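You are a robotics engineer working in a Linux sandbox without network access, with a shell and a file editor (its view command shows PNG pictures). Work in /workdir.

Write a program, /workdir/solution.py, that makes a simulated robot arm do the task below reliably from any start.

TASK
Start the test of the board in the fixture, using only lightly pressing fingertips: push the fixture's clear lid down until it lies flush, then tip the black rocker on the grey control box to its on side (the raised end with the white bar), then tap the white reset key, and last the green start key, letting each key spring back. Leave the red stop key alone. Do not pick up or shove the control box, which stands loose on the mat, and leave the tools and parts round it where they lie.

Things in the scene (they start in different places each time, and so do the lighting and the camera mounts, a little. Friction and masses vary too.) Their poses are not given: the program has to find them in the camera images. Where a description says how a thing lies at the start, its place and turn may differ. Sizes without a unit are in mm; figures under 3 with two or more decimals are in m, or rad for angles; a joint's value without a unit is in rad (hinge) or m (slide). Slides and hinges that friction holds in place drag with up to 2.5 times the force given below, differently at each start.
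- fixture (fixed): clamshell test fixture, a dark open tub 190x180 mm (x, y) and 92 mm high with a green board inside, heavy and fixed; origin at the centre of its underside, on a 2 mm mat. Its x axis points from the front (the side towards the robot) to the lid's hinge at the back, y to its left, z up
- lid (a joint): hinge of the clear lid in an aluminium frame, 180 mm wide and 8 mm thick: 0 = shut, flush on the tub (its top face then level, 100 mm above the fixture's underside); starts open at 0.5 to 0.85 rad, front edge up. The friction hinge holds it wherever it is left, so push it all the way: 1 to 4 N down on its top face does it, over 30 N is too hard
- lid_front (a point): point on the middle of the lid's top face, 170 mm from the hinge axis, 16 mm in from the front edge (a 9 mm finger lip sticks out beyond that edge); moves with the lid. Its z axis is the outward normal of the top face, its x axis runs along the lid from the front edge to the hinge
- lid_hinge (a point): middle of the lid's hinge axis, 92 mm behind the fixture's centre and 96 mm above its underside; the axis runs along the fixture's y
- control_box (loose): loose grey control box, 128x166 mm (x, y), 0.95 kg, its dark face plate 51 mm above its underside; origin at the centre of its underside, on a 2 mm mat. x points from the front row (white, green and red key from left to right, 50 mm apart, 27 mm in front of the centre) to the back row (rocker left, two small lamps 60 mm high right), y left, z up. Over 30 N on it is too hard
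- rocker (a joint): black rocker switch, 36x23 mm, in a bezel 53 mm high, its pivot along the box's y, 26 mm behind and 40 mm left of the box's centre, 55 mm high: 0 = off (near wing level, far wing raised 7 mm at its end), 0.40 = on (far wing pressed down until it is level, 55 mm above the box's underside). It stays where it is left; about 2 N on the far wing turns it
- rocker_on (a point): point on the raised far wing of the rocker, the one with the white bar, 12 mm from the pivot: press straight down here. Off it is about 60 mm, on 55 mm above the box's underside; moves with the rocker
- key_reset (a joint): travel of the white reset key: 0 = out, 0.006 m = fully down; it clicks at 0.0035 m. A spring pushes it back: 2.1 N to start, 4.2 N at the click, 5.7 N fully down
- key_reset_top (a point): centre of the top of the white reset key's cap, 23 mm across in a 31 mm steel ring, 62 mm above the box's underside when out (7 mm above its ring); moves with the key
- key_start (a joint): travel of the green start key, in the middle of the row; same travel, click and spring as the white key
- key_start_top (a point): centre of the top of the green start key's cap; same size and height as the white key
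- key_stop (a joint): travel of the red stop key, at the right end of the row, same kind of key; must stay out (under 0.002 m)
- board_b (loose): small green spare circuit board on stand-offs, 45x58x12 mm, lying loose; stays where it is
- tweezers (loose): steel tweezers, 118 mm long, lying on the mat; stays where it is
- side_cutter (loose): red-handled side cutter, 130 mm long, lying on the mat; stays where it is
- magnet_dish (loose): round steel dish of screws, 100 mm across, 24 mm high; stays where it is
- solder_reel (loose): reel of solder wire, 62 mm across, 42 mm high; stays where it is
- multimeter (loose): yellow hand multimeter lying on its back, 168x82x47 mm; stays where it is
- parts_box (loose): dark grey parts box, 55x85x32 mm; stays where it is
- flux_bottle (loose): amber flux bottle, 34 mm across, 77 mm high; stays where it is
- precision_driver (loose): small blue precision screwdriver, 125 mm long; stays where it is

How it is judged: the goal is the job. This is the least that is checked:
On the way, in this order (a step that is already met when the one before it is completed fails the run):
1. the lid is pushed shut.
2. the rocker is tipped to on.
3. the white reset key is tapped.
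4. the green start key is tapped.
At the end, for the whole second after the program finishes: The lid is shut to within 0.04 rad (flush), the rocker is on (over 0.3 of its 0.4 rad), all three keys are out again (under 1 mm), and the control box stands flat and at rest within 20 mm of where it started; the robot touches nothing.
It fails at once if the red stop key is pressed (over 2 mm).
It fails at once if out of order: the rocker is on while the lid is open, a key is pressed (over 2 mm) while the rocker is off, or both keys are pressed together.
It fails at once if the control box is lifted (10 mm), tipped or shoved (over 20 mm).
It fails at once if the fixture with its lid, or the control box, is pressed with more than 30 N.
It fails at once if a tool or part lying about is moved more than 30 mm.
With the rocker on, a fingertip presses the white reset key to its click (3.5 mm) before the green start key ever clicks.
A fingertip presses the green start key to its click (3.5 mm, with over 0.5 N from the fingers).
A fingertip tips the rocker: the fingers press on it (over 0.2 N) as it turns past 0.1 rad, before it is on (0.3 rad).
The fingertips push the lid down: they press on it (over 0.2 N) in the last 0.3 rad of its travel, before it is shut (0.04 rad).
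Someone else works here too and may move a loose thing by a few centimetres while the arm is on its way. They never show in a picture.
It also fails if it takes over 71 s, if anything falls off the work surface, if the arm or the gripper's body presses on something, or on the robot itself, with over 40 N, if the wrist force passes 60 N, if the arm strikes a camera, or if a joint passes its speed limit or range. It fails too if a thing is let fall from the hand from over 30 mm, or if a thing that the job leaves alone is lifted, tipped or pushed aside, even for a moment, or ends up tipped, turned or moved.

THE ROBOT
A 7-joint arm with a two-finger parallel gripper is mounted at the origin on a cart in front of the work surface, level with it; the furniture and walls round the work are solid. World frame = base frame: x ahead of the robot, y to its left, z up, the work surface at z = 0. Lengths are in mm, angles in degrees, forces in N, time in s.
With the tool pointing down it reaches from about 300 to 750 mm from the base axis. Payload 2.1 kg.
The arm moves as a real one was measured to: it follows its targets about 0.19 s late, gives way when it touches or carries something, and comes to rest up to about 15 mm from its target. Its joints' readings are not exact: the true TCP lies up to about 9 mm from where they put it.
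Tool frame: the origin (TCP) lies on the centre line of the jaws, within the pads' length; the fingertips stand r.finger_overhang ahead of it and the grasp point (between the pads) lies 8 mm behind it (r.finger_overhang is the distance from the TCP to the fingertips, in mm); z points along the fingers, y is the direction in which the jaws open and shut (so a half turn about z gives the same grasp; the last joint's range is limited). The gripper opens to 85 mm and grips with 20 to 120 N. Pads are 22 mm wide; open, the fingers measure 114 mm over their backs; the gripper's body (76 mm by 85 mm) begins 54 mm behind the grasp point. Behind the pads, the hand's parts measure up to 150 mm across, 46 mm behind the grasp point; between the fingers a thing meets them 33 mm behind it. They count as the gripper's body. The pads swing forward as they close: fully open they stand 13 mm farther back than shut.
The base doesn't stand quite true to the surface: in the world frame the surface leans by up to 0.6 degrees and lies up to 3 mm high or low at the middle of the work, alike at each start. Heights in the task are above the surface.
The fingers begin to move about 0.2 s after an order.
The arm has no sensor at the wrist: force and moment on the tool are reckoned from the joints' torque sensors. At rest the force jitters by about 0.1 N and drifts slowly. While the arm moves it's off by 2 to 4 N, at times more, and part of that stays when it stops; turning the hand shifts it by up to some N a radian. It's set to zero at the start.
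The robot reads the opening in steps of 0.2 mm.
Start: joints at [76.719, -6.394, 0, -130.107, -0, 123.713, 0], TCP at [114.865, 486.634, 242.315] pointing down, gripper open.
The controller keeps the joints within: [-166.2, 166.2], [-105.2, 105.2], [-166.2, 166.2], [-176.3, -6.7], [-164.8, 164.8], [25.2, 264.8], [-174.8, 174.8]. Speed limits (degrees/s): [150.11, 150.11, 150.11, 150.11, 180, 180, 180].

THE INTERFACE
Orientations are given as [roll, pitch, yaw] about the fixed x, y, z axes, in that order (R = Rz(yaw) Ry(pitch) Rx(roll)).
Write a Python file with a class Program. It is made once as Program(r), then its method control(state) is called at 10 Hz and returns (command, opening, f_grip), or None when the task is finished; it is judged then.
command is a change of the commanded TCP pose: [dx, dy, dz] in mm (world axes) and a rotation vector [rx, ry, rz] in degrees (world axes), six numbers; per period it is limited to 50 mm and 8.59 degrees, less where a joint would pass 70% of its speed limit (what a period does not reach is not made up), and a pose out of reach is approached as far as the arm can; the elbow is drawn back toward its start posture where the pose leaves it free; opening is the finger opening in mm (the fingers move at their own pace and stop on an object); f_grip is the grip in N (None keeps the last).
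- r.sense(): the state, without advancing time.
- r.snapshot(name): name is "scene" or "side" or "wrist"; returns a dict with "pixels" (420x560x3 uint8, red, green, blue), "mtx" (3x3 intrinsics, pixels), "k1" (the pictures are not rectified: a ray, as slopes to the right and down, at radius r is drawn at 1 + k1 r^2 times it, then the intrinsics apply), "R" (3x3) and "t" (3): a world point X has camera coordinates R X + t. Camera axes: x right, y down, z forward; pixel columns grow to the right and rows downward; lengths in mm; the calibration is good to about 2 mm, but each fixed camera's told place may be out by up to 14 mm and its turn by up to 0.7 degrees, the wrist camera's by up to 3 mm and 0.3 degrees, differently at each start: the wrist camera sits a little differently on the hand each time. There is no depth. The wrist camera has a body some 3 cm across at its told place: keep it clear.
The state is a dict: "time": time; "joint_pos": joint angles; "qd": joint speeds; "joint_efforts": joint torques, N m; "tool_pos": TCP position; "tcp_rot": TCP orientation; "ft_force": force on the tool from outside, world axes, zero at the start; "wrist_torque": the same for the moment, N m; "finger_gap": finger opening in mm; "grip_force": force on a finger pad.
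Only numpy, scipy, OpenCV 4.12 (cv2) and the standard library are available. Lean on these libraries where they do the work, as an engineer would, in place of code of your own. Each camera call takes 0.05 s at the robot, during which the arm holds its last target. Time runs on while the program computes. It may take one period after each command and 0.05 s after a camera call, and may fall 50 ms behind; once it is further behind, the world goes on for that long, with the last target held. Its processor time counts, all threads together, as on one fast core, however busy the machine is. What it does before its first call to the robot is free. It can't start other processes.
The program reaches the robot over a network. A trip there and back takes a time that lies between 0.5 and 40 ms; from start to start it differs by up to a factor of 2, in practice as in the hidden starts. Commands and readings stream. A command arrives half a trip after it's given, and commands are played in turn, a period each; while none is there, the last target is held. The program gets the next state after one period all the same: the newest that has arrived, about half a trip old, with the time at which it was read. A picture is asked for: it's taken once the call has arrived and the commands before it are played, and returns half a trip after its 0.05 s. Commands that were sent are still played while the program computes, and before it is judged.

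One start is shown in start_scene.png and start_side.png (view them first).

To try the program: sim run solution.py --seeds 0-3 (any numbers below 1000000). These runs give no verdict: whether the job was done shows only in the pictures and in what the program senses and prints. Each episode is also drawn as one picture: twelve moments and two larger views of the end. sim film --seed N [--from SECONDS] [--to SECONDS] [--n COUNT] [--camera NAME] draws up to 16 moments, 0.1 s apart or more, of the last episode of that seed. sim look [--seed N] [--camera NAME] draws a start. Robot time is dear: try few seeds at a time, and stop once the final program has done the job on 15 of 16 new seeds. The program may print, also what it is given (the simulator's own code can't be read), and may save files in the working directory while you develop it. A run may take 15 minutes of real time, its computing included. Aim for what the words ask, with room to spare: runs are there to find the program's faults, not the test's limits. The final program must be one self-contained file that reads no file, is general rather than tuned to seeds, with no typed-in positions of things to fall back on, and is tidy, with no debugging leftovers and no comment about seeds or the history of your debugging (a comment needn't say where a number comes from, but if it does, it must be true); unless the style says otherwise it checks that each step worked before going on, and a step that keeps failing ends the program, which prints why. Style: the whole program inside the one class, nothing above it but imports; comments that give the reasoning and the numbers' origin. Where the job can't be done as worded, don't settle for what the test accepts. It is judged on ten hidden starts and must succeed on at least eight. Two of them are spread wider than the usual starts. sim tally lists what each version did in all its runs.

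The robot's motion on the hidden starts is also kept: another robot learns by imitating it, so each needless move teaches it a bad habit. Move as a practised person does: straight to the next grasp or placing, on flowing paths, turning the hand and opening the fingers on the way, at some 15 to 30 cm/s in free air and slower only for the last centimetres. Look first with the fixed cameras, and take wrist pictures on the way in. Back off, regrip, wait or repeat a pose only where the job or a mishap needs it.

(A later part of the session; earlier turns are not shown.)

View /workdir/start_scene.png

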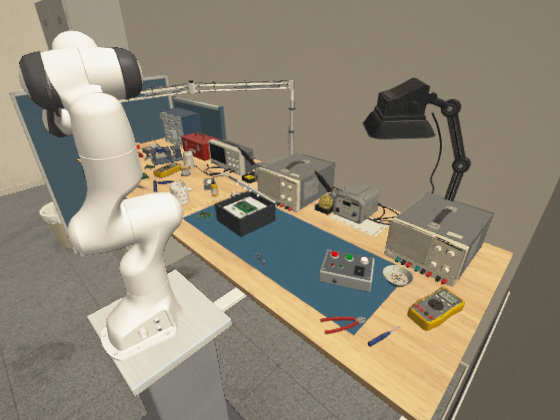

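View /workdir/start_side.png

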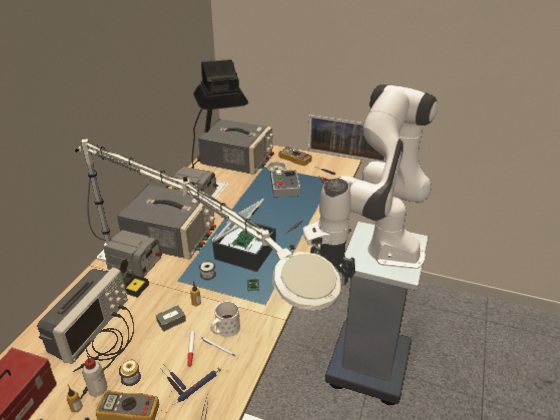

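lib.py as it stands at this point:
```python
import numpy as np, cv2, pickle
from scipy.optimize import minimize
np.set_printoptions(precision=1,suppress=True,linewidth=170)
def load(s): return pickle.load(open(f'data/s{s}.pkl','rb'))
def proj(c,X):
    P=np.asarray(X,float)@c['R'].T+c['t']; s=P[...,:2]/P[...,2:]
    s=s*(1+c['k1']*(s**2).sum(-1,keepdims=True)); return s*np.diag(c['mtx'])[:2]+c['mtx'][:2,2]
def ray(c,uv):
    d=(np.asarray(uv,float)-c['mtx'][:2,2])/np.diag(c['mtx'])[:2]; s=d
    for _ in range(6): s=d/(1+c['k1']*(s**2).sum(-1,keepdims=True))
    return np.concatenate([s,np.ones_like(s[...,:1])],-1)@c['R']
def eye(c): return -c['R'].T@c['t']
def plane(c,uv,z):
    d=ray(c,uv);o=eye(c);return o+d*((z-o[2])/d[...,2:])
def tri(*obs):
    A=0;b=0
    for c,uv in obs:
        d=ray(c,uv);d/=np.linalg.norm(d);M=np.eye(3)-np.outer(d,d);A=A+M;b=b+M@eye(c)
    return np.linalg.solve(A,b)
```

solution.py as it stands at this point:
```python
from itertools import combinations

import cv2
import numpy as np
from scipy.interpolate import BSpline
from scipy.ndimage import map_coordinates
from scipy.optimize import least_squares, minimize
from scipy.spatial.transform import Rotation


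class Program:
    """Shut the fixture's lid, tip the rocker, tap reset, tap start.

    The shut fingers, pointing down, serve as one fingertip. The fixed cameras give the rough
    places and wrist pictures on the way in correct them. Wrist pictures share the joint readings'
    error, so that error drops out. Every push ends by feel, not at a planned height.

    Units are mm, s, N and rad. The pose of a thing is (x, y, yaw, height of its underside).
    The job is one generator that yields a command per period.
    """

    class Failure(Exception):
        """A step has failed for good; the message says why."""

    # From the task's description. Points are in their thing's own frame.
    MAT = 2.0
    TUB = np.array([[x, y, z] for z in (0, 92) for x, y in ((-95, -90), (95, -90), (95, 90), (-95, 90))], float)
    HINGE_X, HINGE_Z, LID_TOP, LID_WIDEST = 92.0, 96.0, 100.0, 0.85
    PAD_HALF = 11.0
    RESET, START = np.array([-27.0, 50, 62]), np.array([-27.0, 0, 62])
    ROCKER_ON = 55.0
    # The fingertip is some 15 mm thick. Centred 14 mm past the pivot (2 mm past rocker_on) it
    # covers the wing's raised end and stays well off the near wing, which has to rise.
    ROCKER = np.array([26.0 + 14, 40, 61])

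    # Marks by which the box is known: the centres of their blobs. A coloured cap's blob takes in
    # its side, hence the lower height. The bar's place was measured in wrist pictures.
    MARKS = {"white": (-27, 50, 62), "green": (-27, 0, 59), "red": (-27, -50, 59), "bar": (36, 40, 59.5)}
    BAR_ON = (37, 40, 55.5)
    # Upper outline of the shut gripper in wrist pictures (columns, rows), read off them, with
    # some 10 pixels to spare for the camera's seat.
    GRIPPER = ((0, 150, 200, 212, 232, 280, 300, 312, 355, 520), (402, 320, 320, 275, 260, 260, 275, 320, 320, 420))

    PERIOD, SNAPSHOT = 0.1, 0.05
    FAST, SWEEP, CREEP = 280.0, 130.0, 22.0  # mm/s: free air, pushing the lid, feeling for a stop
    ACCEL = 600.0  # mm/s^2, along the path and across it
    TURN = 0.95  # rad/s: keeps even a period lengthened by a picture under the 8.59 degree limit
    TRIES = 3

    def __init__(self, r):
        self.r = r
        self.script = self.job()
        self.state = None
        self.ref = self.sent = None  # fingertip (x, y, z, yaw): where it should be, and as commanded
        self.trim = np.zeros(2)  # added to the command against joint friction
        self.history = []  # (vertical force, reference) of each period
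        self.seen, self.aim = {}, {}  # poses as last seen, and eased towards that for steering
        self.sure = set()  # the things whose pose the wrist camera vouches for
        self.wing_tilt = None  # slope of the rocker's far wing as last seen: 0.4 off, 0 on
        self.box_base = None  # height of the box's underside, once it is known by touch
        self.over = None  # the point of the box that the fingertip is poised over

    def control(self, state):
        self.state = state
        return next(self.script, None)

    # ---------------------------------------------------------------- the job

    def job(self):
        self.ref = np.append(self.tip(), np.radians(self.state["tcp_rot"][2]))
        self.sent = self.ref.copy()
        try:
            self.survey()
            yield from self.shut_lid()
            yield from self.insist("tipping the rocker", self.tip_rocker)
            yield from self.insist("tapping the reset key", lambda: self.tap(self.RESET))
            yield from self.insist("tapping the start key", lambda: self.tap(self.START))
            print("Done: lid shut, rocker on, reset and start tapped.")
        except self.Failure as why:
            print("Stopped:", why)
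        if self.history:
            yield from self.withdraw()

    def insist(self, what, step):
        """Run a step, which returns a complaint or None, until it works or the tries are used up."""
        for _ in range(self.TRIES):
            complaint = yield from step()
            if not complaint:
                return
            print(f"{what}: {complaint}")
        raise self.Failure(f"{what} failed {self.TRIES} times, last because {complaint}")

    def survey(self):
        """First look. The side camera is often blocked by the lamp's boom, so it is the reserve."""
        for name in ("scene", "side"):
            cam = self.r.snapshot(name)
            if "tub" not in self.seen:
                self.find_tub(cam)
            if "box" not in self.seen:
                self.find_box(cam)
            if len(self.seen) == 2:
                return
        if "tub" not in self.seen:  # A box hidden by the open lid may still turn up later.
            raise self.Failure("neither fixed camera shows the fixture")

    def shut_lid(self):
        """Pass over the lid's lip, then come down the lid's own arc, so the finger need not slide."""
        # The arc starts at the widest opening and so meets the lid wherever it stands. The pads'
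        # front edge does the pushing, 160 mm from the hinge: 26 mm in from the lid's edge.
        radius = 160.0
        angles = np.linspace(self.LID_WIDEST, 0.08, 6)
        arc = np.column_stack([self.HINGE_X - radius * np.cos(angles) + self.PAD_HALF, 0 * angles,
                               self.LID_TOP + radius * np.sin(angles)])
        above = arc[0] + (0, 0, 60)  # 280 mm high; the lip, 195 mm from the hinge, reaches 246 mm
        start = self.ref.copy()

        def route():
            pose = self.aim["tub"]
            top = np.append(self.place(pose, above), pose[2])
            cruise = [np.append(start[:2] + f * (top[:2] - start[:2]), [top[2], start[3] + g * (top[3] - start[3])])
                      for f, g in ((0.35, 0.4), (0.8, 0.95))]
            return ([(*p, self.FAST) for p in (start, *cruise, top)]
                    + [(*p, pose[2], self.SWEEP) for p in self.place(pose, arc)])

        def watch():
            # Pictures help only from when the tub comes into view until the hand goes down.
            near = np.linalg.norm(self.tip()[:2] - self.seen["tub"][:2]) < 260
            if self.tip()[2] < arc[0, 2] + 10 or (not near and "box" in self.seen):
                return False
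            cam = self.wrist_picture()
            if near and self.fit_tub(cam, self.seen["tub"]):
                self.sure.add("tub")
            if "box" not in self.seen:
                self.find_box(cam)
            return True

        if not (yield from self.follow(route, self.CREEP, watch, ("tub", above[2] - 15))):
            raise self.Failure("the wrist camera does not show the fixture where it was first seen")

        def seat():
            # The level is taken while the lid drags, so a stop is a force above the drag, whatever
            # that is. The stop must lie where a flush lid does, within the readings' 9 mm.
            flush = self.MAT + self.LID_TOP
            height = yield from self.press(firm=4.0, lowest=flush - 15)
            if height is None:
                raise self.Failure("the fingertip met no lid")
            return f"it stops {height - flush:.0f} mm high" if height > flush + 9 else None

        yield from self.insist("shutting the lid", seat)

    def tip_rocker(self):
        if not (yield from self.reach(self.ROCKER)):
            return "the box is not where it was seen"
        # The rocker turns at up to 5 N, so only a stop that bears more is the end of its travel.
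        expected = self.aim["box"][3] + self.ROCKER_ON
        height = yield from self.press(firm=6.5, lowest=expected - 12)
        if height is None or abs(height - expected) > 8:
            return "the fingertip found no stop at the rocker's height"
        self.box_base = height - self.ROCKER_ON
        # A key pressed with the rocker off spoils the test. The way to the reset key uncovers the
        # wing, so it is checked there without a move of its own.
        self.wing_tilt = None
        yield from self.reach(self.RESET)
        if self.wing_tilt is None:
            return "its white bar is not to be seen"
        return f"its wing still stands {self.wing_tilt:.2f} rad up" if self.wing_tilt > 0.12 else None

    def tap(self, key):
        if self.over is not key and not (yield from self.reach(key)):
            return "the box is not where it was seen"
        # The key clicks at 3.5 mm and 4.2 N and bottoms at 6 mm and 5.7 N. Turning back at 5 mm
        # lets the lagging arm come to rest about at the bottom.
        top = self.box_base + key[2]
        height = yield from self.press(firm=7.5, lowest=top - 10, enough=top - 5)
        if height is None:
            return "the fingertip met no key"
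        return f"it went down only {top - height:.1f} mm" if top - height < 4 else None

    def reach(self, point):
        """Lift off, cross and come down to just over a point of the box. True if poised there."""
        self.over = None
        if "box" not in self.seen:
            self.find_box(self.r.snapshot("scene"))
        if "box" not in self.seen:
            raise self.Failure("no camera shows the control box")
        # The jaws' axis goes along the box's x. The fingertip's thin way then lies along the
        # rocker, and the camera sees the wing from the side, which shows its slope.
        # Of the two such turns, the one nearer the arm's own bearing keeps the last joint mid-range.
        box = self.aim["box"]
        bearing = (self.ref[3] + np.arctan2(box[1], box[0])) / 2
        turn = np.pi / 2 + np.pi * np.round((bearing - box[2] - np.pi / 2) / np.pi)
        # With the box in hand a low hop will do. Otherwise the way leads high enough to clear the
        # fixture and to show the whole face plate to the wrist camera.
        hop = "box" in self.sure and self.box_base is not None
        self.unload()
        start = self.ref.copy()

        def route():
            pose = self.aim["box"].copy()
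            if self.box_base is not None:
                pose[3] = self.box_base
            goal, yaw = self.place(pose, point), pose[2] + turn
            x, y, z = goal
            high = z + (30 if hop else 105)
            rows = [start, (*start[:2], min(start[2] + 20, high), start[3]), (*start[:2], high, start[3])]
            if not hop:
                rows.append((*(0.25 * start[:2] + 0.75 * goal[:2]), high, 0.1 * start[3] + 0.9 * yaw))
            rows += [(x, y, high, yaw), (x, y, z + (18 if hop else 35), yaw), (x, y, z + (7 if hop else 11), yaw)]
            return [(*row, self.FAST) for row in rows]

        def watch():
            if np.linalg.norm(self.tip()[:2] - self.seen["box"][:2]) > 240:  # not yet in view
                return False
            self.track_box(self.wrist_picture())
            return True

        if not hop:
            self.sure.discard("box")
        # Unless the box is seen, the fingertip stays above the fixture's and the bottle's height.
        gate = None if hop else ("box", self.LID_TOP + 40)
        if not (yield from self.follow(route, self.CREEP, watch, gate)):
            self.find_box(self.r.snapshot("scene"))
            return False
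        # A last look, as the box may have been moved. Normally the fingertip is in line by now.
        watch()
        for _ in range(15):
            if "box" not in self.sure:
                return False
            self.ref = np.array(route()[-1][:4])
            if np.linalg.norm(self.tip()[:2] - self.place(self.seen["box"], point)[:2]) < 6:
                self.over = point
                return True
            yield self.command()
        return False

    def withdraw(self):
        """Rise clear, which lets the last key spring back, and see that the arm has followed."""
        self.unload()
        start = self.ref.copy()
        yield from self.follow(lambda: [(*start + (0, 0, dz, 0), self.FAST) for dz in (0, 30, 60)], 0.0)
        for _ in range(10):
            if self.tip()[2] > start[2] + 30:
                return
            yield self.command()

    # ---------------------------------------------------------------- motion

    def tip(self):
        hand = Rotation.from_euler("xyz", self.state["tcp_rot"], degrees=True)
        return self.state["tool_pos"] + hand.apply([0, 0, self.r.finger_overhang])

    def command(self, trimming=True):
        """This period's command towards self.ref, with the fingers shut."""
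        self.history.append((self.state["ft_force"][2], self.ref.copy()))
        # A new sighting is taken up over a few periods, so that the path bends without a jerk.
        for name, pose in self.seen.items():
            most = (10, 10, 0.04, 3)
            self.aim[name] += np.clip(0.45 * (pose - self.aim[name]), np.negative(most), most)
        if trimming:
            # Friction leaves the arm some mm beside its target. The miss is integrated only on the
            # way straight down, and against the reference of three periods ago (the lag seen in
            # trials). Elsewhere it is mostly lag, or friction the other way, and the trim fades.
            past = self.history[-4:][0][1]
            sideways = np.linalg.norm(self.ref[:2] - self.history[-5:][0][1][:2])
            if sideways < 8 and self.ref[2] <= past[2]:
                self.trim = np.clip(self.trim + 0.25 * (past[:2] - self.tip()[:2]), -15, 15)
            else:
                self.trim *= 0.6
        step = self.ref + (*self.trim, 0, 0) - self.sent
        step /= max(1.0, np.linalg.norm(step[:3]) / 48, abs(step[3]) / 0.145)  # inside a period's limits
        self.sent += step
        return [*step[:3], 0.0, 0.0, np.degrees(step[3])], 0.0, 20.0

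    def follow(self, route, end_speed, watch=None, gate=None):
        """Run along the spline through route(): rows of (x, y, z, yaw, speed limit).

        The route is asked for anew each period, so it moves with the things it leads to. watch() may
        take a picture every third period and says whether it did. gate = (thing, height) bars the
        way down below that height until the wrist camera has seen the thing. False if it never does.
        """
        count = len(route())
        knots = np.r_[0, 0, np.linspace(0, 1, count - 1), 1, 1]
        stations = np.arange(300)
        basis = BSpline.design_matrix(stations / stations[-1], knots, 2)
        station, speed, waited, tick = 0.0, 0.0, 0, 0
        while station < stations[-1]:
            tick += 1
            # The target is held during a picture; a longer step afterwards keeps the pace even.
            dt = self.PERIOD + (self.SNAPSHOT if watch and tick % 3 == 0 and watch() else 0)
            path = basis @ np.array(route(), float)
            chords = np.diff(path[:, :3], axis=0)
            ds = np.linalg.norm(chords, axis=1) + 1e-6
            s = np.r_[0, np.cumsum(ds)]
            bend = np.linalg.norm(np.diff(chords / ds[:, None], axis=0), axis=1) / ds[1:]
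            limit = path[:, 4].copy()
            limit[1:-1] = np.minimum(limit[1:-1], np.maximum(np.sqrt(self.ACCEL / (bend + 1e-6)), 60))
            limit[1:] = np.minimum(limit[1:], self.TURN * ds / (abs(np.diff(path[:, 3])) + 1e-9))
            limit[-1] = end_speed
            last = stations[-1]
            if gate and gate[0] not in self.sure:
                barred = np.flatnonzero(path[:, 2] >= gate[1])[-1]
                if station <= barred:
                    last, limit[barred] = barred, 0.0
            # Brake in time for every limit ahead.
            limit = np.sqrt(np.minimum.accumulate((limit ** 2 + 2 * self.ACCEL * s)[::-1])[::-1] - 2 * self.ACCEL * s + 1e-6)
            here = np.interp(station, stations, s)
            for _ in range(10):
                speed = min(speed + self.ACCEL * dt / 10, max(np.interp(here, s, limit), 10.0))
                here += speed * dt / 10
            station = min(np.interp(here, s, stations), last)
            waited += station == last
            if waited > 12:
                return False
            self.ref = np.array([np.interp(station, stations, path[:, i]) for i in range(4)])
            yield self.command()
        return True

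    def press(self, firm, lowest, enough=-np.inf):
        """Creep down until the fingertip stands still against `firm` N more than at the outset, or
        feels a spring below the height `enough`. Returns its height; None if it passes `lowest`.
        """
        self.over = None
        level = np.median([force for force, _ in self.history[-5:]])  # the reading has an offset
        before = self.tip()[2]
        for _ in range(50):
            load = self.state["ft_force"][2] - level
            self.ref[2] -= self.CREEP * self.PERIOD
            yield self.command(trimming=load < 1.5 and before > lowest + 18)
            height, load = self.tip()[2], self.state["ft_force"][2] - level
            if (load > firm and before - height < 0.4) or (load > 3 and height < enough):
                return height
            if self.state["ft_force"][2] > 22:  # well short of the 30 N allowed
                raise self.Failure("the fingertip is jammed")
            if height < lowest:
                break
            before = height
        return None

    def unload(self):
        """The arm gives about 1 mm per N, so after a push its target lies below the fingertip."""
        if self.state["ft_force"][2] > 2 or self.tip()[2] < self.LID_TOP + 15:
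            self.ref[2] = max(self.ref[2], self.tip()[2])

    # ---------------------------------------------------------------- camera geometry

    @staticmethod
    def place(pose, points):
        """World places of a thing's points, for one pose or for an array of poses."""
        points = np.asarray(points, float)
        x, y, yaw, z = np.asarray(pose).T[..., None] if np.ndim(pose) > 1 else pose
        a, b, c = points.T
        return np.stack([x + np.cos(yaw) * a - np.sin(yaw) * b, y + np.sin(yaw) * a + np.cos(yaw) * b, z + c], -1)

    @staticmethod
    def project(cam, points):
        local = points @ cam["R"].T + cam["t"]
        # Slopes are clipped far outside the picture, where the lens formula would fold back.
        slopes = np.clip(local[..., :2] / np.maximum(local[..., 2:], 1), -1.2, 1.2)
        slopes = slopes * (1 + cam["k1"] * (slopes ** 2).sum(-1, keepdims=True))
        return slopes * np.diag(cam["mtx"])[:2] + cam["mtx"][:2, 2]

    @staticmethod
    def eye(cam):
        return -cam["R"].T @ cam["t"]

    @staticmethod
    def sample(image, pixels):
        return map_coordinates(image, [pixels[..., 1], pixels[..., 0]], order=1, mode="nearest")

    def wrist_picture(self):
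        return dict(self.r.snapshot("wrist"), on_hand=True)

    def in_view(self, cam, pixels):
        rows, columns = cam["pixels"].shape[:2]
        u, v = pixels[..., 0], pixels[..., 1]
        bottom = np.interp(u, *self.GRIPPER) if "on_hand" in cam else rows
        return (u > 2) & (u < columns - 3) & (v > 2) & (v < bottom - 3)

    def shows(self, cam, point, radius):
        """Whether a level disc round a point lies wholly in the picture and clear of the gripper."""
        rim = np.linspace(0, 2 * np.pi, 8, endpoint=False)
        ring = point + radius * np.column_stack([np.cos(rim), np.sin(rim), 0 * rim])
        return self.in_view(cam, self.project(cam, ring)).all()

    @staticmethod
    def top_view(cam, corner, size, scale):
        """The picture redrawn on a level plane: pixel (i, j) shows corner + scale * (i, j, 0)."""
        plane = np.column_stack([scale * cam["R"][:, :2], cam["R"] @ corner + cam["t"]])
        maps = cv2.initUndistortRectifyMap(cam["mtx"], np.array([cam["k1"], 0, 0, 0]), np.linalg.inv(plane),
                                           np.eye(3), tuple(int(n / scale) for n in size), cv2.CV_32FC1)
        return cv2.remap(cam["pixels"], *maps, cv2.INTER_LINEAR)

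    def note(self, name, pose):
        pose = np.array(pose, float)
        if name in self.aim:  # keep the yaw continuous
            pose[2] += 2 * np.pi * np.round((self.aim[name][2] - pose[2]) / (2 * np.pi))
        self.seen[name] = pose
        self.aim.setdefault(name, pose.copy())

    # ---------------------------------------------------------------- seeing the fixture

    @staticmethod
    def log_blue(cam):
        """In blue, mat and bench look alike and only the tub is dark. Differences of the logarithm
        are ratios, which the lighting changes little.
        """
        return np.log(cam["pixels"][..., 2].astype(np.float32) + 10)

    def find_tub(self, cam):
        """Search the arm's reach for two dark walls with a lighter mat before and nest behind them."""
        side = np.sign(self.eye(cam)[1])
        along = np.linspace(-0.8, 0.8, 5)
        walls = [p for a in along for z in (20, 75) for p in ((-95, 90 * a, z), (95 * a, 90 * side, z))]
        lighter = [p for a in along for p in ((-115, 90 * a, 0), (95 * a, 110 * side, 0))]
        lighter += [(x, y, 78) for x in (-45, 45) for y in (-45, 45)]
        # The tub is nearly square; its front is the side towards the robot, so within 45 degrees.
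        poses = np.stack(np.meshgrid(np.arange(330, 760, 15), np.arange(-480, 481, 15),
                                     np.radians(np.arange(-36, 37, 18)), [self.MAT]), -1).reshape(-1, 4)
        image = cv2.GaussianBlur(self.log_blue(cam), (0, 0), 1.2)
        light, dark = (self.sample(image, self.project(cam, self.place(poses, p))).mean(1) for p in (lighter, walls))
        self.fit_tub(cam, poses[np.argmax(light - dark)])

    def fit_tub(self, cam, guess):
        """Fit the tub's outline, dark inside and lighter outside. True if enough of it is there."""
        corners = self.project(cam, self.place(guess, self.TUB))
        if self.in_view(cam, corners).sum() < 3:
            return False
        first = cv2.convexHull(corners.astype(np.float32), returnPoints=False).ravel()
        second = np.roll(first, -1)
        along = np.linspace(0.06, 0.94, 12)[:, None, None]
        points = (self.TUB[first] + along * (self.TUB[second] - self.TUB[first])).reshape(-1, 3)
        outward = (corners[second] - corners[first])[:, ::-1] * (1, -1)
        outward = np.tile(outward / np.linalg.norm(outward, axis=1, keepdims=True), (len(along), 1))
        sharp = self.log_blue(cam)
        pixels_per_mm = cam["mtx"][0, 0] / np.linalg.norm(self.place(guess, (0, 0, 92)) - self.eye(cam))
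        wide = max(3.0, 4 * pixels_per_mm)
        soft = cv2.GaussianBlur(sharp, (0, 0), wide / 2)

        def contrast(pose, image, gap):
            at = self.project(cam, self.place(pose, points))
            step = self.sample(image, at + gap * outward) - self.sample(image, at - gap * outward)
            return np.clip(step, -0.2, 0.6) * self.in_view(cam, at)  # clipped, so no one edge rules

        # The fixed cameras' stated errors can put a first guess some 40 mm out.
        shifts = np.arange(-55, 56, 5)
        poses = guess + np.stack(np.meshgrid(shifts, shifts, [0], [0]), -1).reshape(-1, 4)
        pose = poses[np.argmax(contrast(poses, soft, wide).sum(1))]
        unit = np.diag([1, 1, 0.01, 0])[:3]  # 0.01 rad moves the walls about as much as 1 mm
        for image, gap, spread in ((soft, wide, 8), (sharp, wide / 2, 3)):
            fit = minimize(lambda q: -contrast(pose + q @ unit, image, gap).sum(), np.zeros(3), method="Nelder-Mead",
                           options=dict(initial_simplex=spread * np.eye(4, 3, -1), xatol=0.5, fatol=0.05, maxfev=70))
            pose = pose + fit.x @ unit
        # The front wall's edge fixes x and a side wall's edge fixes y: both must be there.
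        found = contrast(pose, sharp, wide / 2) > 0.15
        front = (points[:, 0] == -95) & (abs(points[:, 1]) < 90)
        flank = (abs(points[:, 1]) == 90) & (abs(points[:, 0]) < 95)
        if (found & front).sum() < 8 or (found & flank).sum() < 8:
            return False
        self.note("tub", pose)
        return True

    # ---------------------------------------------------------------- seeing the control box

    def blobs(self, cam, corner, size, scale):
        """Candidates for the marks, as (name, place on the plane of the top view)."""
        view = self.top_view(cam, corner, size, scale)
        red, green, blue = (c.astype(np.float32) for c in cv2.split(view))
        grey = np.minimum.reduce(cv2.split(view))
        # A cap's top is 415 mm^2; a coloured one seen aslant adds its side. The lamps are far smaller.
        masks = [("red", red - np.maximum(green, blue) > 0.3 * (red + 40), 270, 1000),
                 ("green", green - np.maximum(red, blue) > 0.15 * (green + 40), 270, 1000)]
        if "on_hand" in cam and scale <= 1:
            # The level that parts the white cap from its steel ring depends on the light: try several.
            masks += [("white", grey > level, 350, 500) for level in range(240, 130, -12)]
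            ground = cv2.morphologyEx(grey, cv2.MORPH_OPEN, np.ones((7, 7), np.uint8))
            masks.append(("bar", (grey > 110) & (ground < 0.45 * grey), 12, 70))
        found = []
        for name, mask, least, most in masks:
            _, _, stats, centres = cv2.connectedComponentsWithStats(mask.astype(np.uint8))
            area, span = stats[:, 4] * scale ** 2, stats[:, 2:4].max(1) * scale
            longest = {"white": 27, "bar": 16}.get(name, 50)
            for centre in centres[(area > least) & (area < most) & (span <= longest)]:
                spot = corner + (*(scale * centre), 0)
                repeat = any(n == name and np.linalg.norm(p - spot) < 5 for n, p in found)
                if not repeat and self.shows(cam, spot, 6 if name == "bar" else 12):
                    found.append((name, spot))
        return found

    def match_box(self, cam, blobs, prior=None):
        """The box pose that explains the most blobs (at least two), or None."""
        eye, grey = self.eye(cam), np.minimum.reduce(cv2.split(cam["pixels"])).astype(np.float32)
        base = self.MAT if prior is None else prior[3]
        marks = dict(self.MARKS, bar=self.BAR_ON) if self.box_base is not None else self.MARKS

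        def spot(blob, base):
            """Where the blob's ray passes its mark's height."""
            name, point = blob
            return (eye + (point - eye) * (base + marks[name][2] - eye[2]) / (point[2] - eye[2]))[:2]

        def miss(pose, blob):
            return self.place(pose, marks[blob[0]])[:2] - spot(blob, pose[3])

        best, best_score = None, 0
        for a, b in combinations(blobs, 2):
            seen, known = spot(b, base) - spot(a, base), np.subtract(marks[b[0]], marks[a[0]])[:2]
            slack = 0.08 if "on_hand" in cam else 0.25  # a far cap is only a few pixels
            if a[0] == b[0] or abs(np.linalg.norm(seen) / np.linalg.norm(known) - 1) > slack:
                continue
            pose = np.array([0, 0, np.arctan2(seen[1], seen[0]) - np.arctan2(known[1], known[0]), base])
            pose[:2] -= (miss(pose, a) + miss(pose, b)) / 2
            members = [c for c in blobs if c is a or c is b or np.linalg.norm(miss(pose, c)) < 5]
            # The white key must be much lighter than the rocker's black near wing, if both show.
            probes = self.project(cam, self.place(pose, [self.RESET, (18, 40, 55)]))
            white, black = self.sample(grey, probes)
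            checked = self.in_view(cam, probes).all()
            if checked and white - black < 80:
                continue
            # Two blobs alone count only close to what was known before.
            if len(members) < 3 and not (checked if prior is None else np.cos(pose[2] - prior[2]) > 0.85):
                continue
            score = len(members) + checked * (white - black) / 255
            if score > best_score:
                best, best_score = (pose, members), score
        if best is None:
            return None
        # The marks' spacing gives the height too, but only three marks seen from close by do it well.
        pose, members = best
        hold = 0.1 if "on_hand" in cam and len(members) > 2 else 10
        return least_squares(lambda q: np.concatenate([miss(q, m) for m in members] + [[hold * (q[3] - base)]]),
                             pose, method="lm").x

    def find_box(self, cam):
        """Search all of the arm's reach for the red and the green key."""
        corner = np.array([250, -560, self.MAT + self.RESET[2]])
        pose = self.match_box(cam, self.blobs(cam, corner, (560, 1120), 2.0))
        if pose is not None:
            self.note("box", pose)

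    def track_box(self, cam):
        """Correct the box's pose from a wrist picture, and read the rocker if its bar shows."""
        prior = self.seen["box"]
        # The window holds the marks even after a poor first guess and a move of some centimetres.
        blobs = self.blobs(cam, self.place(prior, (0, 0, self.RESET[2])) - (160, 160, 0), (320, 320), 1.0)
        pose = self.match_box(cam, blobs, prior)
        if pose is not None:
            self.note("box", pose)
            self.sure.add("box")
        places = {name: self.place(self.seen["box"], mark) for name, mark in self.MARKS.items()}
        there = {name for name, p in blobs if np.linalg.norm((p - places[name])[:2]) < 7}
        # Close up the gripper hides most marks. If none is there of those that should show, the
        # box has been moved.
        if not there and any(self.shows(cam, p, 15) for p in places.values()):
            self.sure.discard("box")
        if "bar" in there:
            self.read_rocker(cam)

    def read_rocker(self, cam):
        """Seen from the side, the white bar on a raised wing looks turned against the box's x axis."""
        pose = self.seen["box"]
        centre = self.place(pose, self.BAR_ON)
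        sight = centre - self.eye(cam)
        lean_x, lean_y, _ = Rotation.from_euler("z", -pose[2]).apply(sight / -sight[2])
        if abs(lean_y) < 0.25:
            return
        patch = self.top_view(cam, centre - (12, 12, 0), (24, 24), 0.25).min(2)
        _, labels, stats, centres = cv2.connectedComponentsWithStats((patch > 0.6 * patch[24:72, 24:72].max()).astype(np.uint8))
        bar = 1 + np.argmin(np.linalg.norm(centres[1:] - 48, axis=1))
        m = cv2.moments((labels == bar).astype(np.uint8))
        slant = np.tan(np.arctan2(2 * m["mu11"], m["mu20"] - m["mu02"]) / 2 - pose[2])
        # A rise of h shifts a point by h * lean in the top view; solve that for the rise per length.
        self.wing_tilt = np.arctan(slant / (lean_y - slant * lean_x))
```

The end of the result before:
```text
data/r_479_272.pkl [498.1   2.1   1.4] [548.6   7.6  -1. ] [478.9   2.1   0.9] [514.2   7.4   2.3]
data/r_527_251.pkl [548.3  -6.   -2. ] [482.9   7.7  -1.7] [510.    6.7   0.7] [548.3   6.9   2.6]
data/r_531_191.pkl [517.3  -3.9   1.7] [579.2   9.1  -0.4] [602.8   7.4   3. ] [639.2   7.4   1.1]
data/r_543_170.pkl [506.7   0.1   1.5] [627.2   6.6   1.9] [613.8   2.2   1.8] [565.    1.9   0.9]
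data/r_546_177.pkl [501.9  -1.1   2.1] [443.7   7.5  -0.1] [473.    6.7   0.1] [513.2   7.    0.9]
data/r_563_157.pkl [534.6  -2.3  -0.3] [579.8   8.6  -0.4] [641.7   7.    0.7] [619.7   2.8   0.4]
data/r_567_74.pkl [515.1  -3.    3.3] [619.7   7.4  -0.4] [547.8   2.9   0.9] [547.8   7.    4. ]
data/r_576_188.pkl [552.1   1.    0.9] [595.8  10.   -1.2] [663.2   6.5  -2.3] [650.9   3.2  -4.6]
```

```bash
cd /workdir; python3 - <<'E'
from lib import *
d=load(0);a,b=d['scene'],d['side']
print('psuL',plane(a,np.array([[885,612]])/3,0),plane(b,np.array([[548,795]])/3,0),tri((a,np.array([760,482])/3),(b,np.array([535,690])/3)))
print('psuR',plane(a,np.array([[1152,738],[1362,825]])/3,0),plane(b,np.array([[752,543]])/3,0),tri((a,np.array([1160,630])/3),(b,np.array([745,460])/3)))
for z in (380,400,420): print('lamp',z,plane(b,np.array([[734,328],[592,347],[572,303]])/3,z),plane(a,np.array([[1080,342],[1100,377],[1297,372]])/3,z))
E
```

```text
psuL [[761.9 115.    0. ]] [[707.5 360.4   0. ]] [720.7 346.3 163.7]
psuR [[ 736.1 -344.9    0. ]
 [ 742.  -591.2    0. ]] [[ 704.9 -324.3    0. ]] [ 720.7 -334.9  152.9]
lamp 380 [[ 721.3 -317.6  380. ]
 [ 890.9 -179.8  380. ]
 [1000.  -321.4  380. ]] [[1042.7  -19.3  380. ]
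 [ 897.4 -133.6  380. ]
 [1073.4 -317.9  380. ]]
lamp 400 [[ 702.1 -274.4  400. ]
 [ 868.1 -139.5  400. ]
 [ 974.9 -278.1  400. ]] [[ 969.3  -60.1  400. ]
 [ 832.6 -167.7  400. ]
 [ 998.2 -341.1  400. ]]
lamp 420 [[ 682.9 -231.1  420. ]
 [ 845.3  -99.2  420. ]
 [ 949.7 -234.8  420. ]] [[ 895.9 -101.   420. ]
 [ 767.9 -201.8  420. ]
 [ 923.  -364.2  420. ]]
```

```bash
cd /workdir; python3 - <<'E'
from lib import *
import glob
from solution import Program
from scipy.spatial.transform import Rotation as Ro
res={0:[],1:[]}
for f in sorted(glob.glob('data/r_*.pkl')):
    L,P=pickle.load(open(f,'rb'));p=Program(None);b=L[-1]['seen']['box']
    te=[l['time'] for a,l in zip(L,L[1:]) if a['tag']=='press' and l['tag']!='press'][1]
    for c in P:
        if c['name']!='wrist':continue
        c['on_hand']=1;bl=p.blobs(c,p.place(b,(0,0,62))-(160,160,0),(320,320),1.)
        keys=[x for x in bl if x[0]!='bar']
        if len({n for n,_ in keys})<3:continue
        q=p.match_box(c,keys,b)
        if q is None: continue
        on=int(c['st']['time']>te)
        for n,s in bl:
            if n=='bar':
                e=eye(c);X=e+(s-e)*(q[3]+(55.5 if on else 59.5)-e[2])/(s[2]-e[2]);l=Ro.from_euler('z',-q[2]).apply(X-q[[0,1,3]])
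                if abs(l[0]-36)<6 and abs(l[1]-40)<6:res[on].append(l)
for k in res:print(k,len(res[k]),np.median(res[k],0),np.std(res[k],0))
E
```

```text
0 15 [34.9 40.3 59.5] [0.7 1.  0. ]
1 0 nan nan
numpy/_core/fromnumeric.py:3860: RuntimeWarning: Mean of empty slice.
  return _methods._mean(a, axis=axis, dtype=dtype,
numpy/_core/_methods.py:144: RuntimeWarning: invalid value encountered in scalar divide
  ret = ret.dtype.type(ret / rcount)
numpy/_core/_methods.py:222: RuntimeWarning: Degrees of freedom <= 0 for slice
  ret = _var(a, axis=axis, dtype=dtype, out=out, ddof=ddof,
numpy/_core/_methods.py:180: RuntimeWarning: invalid value encountered in divide
  arrmean = um.true_divide(arrmean, div, out=arrmean,
numpy/_core/_methods.py:214: RuntimeWarning: invalid value encountered in scalar divide
  ret = ret.dtype.type(ret / rcount)
```

```bash
cd /workdir; python3 - <<'E'
s=open('solution.py').read()
def rep(a,b):
    global s
    assert s.count(a)==1,a
    s=s.replace(a,b)
rep('"bar": (36, 40, 59.5)}\n    BAR_ON = (37, 40, 55.5)','"bar": (35, 40, 59)}\n    BAR_ON = (36, 40, 55)  # the same bar, swung level')
rep("The bar's place was measured in wrist pictures.","The bar's x (rocker off) was measured in wrist pictures.")
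rep("ROCKER = np.array([26.0 + 14, 40, 61])","ROCKER = np.array([26.0 + 14, 40, ROCKER_ON + 7])")
a=s.index('            # Friction leaves the arm some');b=s.index('        step = self.ref + (*self.trim')
s=s[:a]+'''            # Friction leaves the arm some mm beside its target. The miss is integrated only on the
            # way straight down, against the reference of three periods ago (the lag seen in trials);
            # elsewhere it is mostly lag. In trials a sinking arm needed its target 2 to 10 mm
            # farther from the base, so the trim is led to 5 mm outward as the descent begins.
            past = self.history[-4:][0][1]
            sinking = self.ref[2] < past[2] + 0.1
            if sinking and np.linalg.norm(self.ref[:2] - self.history[-5:][0][1][:2]) < 8:
                self.trim = np.clip(self.trim + 0.2 * (past[:2] - self.tip()[:2]), -15, 15)
            else:
                self.trim += 0.5 * (5 * sinking * self.ref[:2] / np.linalg.norm(self.ref[:2]) - self.trim)
'''+s[b:]
rep('''        if self.state["ft_force"][2] > 2 or self.tip()[2] < self.LID_TOP + 15:
            self.ref[2] = max(self.ref[2], self.tip()[2])''','''        self.ref[2] = max(self.ref[2], self.tip()[2])''')
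rep('''"""The arm gives about 1 mm per N, so after a push its target lies below the fingertip."""''','''"""Take the force off. The arm gives about 1 mm per N, so a push leaves its target too low."""''')
rep('''        watch()
        for _ in range(15):
            if "box" not in self.sure:
                return False
            self.ref = np.array(route()[-1][:4])
            if np.linalg.norm(self.tip()[:2] - self.place(self.seen["box"], point)[:2]) < 6:''','''        # 7 mm off still leaves it on the far wing or on the cap.
        for tick in range(20):
            if tick % 4 == 0:
                watch()
            if "box" not in self.sure:
                return False
            self.ref = np.array(route()[-1][:4])
            if np.linalg.norm(self.tip()[:2] - self.place(self.seen["box"], point)[:2]) < 7:''')
rep('(7 if hop else 11)','(7 if hop else 10)')
rep('''        expected = self.aim["box"][3] + self.ROCKER_ON
        height = yield from self.press(firm=6.5, lowest=expected - 12)
        if height is None or abs(height - expected) > 8:''','''        # The camera gave that height to within 5 mm in trials; twice that is allowed.
        expected = self.aim["box"][3] + self.ROCKER_ON
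        height = yield from self.press(firm=6.5, lowest=expected - 10)
        if height is None or height > expected + 10:''')
rep('''        """First look. The side camera is often blocked by the lamp's boom, so it is the reserve."""
        for name in ("scene", "side"):
            cam = self.r.snapshot(name)
            if "tub" not in self.seen:
                self.find_tub(cam)
            if "box" not in self.seen:
                self.find_box(cam)
            if len(self.seen) == 2:
                return
        if "tub" not in self.seen:  # A box hidden by the open lid may still turn up later.
            raise self.Failure("neither fixed camera shows the fixture")
''','''        """Look for things with the fixed cameras. The lamp's boom often blocks the side one, so that
        is the reserve.
        """
        finders = {"tub": self.find_tub, "box": self.find_box}
        for name in ("scene", "side"):
            if things:
                cam = self.r.snapshot(name)
                things = [thing for thing in things if not finders[thing](cam)]
''')
rep('def survey(self):','def survey(self, *things):')
rep('''            self.survey()
''','''            self.survey("tub", "box")  # a box hidden by the open lid may still turn up on the way
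''')
rep('''        # The arc starts at the widest''','''        if "tub" not in self.seen:
            raise self.Failure("neither fixed camera shows the fixture")
        # The arc starts at the widest''')
rep('''        if "box" not in self.seen:
            self.find_box(self.r.snapshot("scene"))
''','''        if "box" not in self.seen:
            self.survey("box")
''')
rep('''            self.find_box(self.r.snapshot("scene"))
            return False''','''            self.survey("box")
            return False''')
rep("        self.fit_tub(cam, poses[np.argmax(light - dark)])","        return self.fit_tub(cam, poses[np.argmax(light - dark)])")
rep('''            self.note("box", pose)

    def track_box''','''            self.note("box", pose)
        return pose is not None

    def track_box''')
rep('''        # The fixed cameras' stated errors can put a first guess some 40 mm out.
        shifts = np.arange(-55, 56, 5)''','''        # The fixed cameras' errors can put a guess some 40 mm out; the wrist camera's are small.
        shifts = 5 * (np.arange(-2, 3) if "tub" in self.sure else np.arange(-12, 13))''')
rep("- (160, 160, 0), (320, 320), 1.0)","- (190, 190, 0), (380, 380), 1.0)")
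open('solution.py','w').write(s)
E
cat > inj.py <<'E'
_Q=Program
class Program(_Q):
    """fault injection: spoil the box estimate (same as the box having been moved), or miss the rocker"""
    fired=False
    def control(s,st):
        if not s.fired and 'box' in s.seen and s.ref is not None:
            z=s.tip()[2];d=np.linalg.norm(s.tip()[:2]-s.seen['box'][:2])
            if COND:
                s.fired=True;print('INJECT',st['time']);ACT
        return _Q.control(s,st)
E
mk(){ cat solution.py tail.py > $1; python3 - "$2" "$3" >> $1 <<'E'
import sys;print(open('inj.py').read().replace('COND',sys.argv[1]).replace('ACT',sys.argv[2]))
E
}
mk i1.py "d<90 and 'box' in s.sure and z<150" "s.seen['box']=s.seen['box']+[35,-30,.15,0]"
mk i2.py "s.box_base is not None and z>75" "s.seen['box']=s.seen['box']+[-30,30,-.1,0]"
mk i3.py "True" "s.ROCKER=np.array([14.,40,62]);del s.seen['box'],s.aim['box'];s.log.append(dict(st,cmd=s.sent[:3],yaw=0,tag='',seen=dict(s.seen)))"
cat >> i3.py <<'E'
    def tip_rocker(s):
        c=yield from _Q.tip_rocker(s)
        s.ROCKER=_Q.ROCKER
        return c
E
sim run i1.py --seeds 21 | grep -v drawn; sim run i2.py --seeds 2| grep -v drawn; sim run i3.py --seeds 20| grep -v drawn
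```

```text
seed 21: ran (17.6 s)
  peaks (forces smoothed over 0.04 s; joint_speed as a share of its limit): {'wrist_N': 10.85, 'joint_speed': 0.27}
  printed:
    press 4.8-5.8 h=103.6 F=8.5 [-55.6   0.7 101.6] box [556.4 332.1 -58.9   2. ] tilt None
    INJECT 8.8833
    press 9.1-10.5 h=55.9 F=8.8 [43.7 40.9 56.2] box [538.8 294.7 -59.3  -0.4] tilt 0.47
    press 11.8-13.1 h=56.8 F=7.0 [-23.8  46.4  54.1] box [539.8 295.4 -59.2   2.7] tilt 0.01
    press 14.4-15.6 h=57.1 F=6.7 [-25.3   0.9  54.1] box [539.6 295.5 -59.    2.9] tilt 0.03
    Done: lid shut, rocker on, reset and start tapped.
    log 609_198 first {'tub': array([ 609.5, -198.7,    4.9,    2. ]), 'box': array([556.4, 332.1, -58.9,   2. ])} tub [ 585.7 -223.     4.4    2. ]
1 run
seed 2: ran (16.42 s)
  peaks (forces smoothed over 0.04 s; joint_speed as a share of its limit): {'wrist_N': 11.58, 'joint_speed': 0.26}
  printed:
    press 3.6-4.8 h=101.1 F=10.6 [-58.   -0.3  99.1] box [ 483.6 -297.   -87.7    2. ] tilt None
    press 7.9-9.1 h=60.3 F=9.3 [41.7 42.3 60.4] box [ 485.9 -315.9  -88.6   -0.1] tilt 0.46
    INJECT 9.8417
    press 11.0-12.1 h=61.9 F=5.1 [-28.8  49.   55.8] box [ 487.2 -316.1  -88.6    6.1] tilt 0.02
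    press 13.3-14.4 h=62.2 F=5.1 [-28.5   2.1  56.4] box [ 486.4 -315.9  -88.6    5.8] tilt 0.04
    Done: lid shut, rocker on, reset and start tapped.
    log 514_197 first {'tub': array([514.2, 197.9,   9.5,   2. ]), 'box': array([ 483.6, -297. ,  -87.7,    2. ])} tub [522.7 170.4   9.4   2. ]
1 run
seed 20: ran (19.87 s)
  peaks (forces smoothed over 0.04 s; joint_speed as a share of its limit): {'wrist_N': 10.86, 'joint_speed': 0.27}
  printed:
    INJECT 0.1583
    press 4.9-5.9 h=103.7 F=10.0 [-56.6   0.5 101.7] box [510.5  57.  -94.4   2. ] tilt None
    press 8.3-9.5 h=57.7 F=8.9 [15.3 41.3 55. ] box [502.6  54.7 -94.3   2.8] tilt 0.47
    tipping the rocker: its wing still stands 0.43 rad up
    press 11.8-13.1 h=57.8 F=9.3 [41.7 41.2 56.7] box [501.8  55.1 -94.6   1.1] tilt 0.39
    press 14.3-15.5 h=59.4 F=6.6 [-27.7  46.8  54.8] box [503.1  55.5 -94.2   4.7] tilt 0.01
    press 16.7-17.9 h=59.6 F=6.0 [-26.4   1.3  54.4] box [503.   55.8 -94.2   5.2] tilt 0.02
    Done: lid shut, rocker on, reset and start tapped.
    log 533_241 first {'tub': array([ 533.4, -241.9,   -2.7,    2. ]), 'box': array([514.5,  61.5, -94.1,   2. ])} tub [ 514.3 -252.1   -3.2    2. ]
1 run
```

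```bash
cd /workdir; cat > rep.py <<'E'
from lib import *
import glob,sys
src=open('solution.py').read()
for f in sorted(glob.glob('data/r_*.pkl')):
    L,P=pickle.load(open(f,'rb'));o=[]
    ends=[l for a,l in zip(L,L[1:]) if a['tag']=='press' and l['tag']!='press']
    base=ends[1]['tool_pos'][2]-11-55
    for h in (.1,.2,.3):
        ns={};exec(src.replace('hold = 0.1 ','hold = %f '%h),ns);p=ns['Program'](None);p.find_tub(P[0]);p.find_box(P[0]);T=[]
        for c in P:
            if c['name']!='wrist':continue
            c['on_hand']=1;t=c['st']['time']
            if t<ends[0]['time']:
                if h==.1 and p.fit_tub(c,p.seen['tub']):p.sure.add('tub');T.append(p.seen['tub'][:2])
            elif t<ends[1]['time']:p.track_box(c)
        o.append(p.seen['box'][3]-base)
        if h==.1:TT=np.array(T)-T[-1]
    print(f[7:-4],'%.1f'%base,np.array(o),*TT)
E
python3 rep.py
```

```text
479_272 2.1 [2.  1.8 1.2] [11.9 -2. ] [ 6.3 -1.8] [ 2.5 -0.3] [0. 0.]
514_197 5.3 [-5.4 -4.8 -3.7] [6.1 2.8] [4.7 2.3] [2.2 0.2] [0. 0.]
527_251 2.1 [-2.1 -1.4 -1.1] [10.2 -4.6] [ 7.8 -2.9] [ 4.2 -2.8] [0. 0.]
531_191 1.3 [4.  3.1 2.3] [0. 0.]
533_241 2.7 [-0.9 -0.  -0.8] [ 8.1 -2. ] [ 4.  -1.2] [0. 0.]
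543_170 1.0 [-3.9 -3.9 -3.8] [ 7.7 -0.9] [3.1 0.3] [0. 0.]
546_177 3.7 [2.6 2.2 1.9] [6.8 3. ] [4.5 1.1] [0. 0.]
563_157 1.9 [-0.9 -0.9 -0.9] [ 8.5 -1.9] [ 4.4 -0.9] [0. 0.]
567_74 1.4 [2.2 2.1 1.9] [ 8.2 -1.2] [ 5.4 -1. ] [0. 0.]
576_188 4.7 [2.9 1.6 0.4] [13.4 -2.4] [12.1 -4.7] [ 4.3 -1.8] [0. 0.]
609_198 0.9 [-1.2 -1.2 -1.1] [10.1 -1.7] [ 5.4 -1.8] [ 1.4 -0.6] [0. 0.]
```

```bash
cd /workdir; sed -i 's/hold = 0.1 if/hold = 0.25 if/' solution.py; cat > tubv.py <<'E'
from lib import *
import glob,sys
src=open('solution.py').read().replace("        if (found & front)","        self.dbg=((found&front).sum(),(found&flank).sum(),found.sum(),pose,self.project(cam,self.place(pose,points)),found)\n        if (found & front)")
ns={};exec(src,ns);rows=[]
for f in sorted(glob.glob('data/r_*.pkl')):
    L,P=pickle.load(open(f,'rb'));p=ns['Program'](None);p.find_tub(P[0]);o=[];row=[]
    for c in P:
        if c['name']!='wrist' or c['st']['tool_pos'][2]<235:continue
        c['on_hand']=1;p.dbg=None
        if p.fit_tub(c,p.seen['tub']):p.sure.add('tub')
        im=c['pixels'][...,::-1].copy()
        if p.dbg:
            o.append('%d/%d/%d %s'%(*p.dbg[:3],p.dbg[3][:2]))
            for q,k in zip(*p.dbg[4:]):cv2.circle(im,tuple(np.int32(q)),3,(0,255,0) if k else (0,0,255),-1)
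        else:o.append('-')
        row.append(im)
    print(f[7:-4],*o,sep=' | ')
    if f[7:-4] in sys.argv: rows.append(np.hstack(([0*im]*4+row)[-4:]))
if rows:cv2.imwrite('mont.png',np.vstack(rows))
E
python3 tubv.py 531_191 563_157 567_74
```

View /workdir/mont.png

```text
479_272 | 11/12/37 [ 480.3 -291. ] | 12/22/45 [ 474.7 -290.7] | 12/15/51 [ 470.9 -289.3] | 12/13/25 [ 468.4 -289. ]
514_197 | 12/12/36 [528.8 173.3] | 12/16/40 [527.3 172.7] | 12/17/53 [524.9 170.6] | 12/18/30 [522.7 170.4]
527_251 | 11/12/34 [ 547.5 -263. ] | 12/17/41 [ 545.1 -261.3] | 12/8/44 [ 541.5 -261.2] | 12/13/25 [ 537.2 -258.4]
531_191 | 12/13/37 [ 536.3 -203.1] | 12/4/40 [ 531.5 -201.6] | 12/6/39 [ 527.  -195.6]
533_241 | - | - | - | - | 12/18/46 [ 522.3 -254.1] | 12/12/48 [ 518.2 -253.2] | 12/16/28 [ 514.3 -252.1]
543_170 | 12/12/38 [ 529.9 -201.7] | 12/21/45 [ 525.3 -200.5] | 12/19/31 [ 522.1 -200.8]
546_177 | 12/22/50 [545.6 159. ] | 12/15/51 [543.2 157. ] | 10/19/53 [538.7 155.9]
563_157 | 12/12/36 [ 562.3 -194. ] | 12/21/45 [ 558.2 -193. ] | 10/17/51 [ 553.8 -192.1]
567_74 | 12/9/40 [571.7 -91.6] | 12/13/49 [568.9 -91.4] | 12/6/42 [565.  -91.2] | 12/9/21 [563.5 -90.3]
576_188 | 12/17/40 [594.4 177. ] | 12/11/46 [593.1 174.7] | 11/10/45 [585.3 177.6] | 12/13/25 [581.  179.4]
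609_198 | 12/12/35 [ 595.8 -224.7] | 12/15/39 [ 591.1 -224.8] | 12/8/44 [ 587.1 -223.6] | 12/9/21 [ 585.7 -223. ]
```

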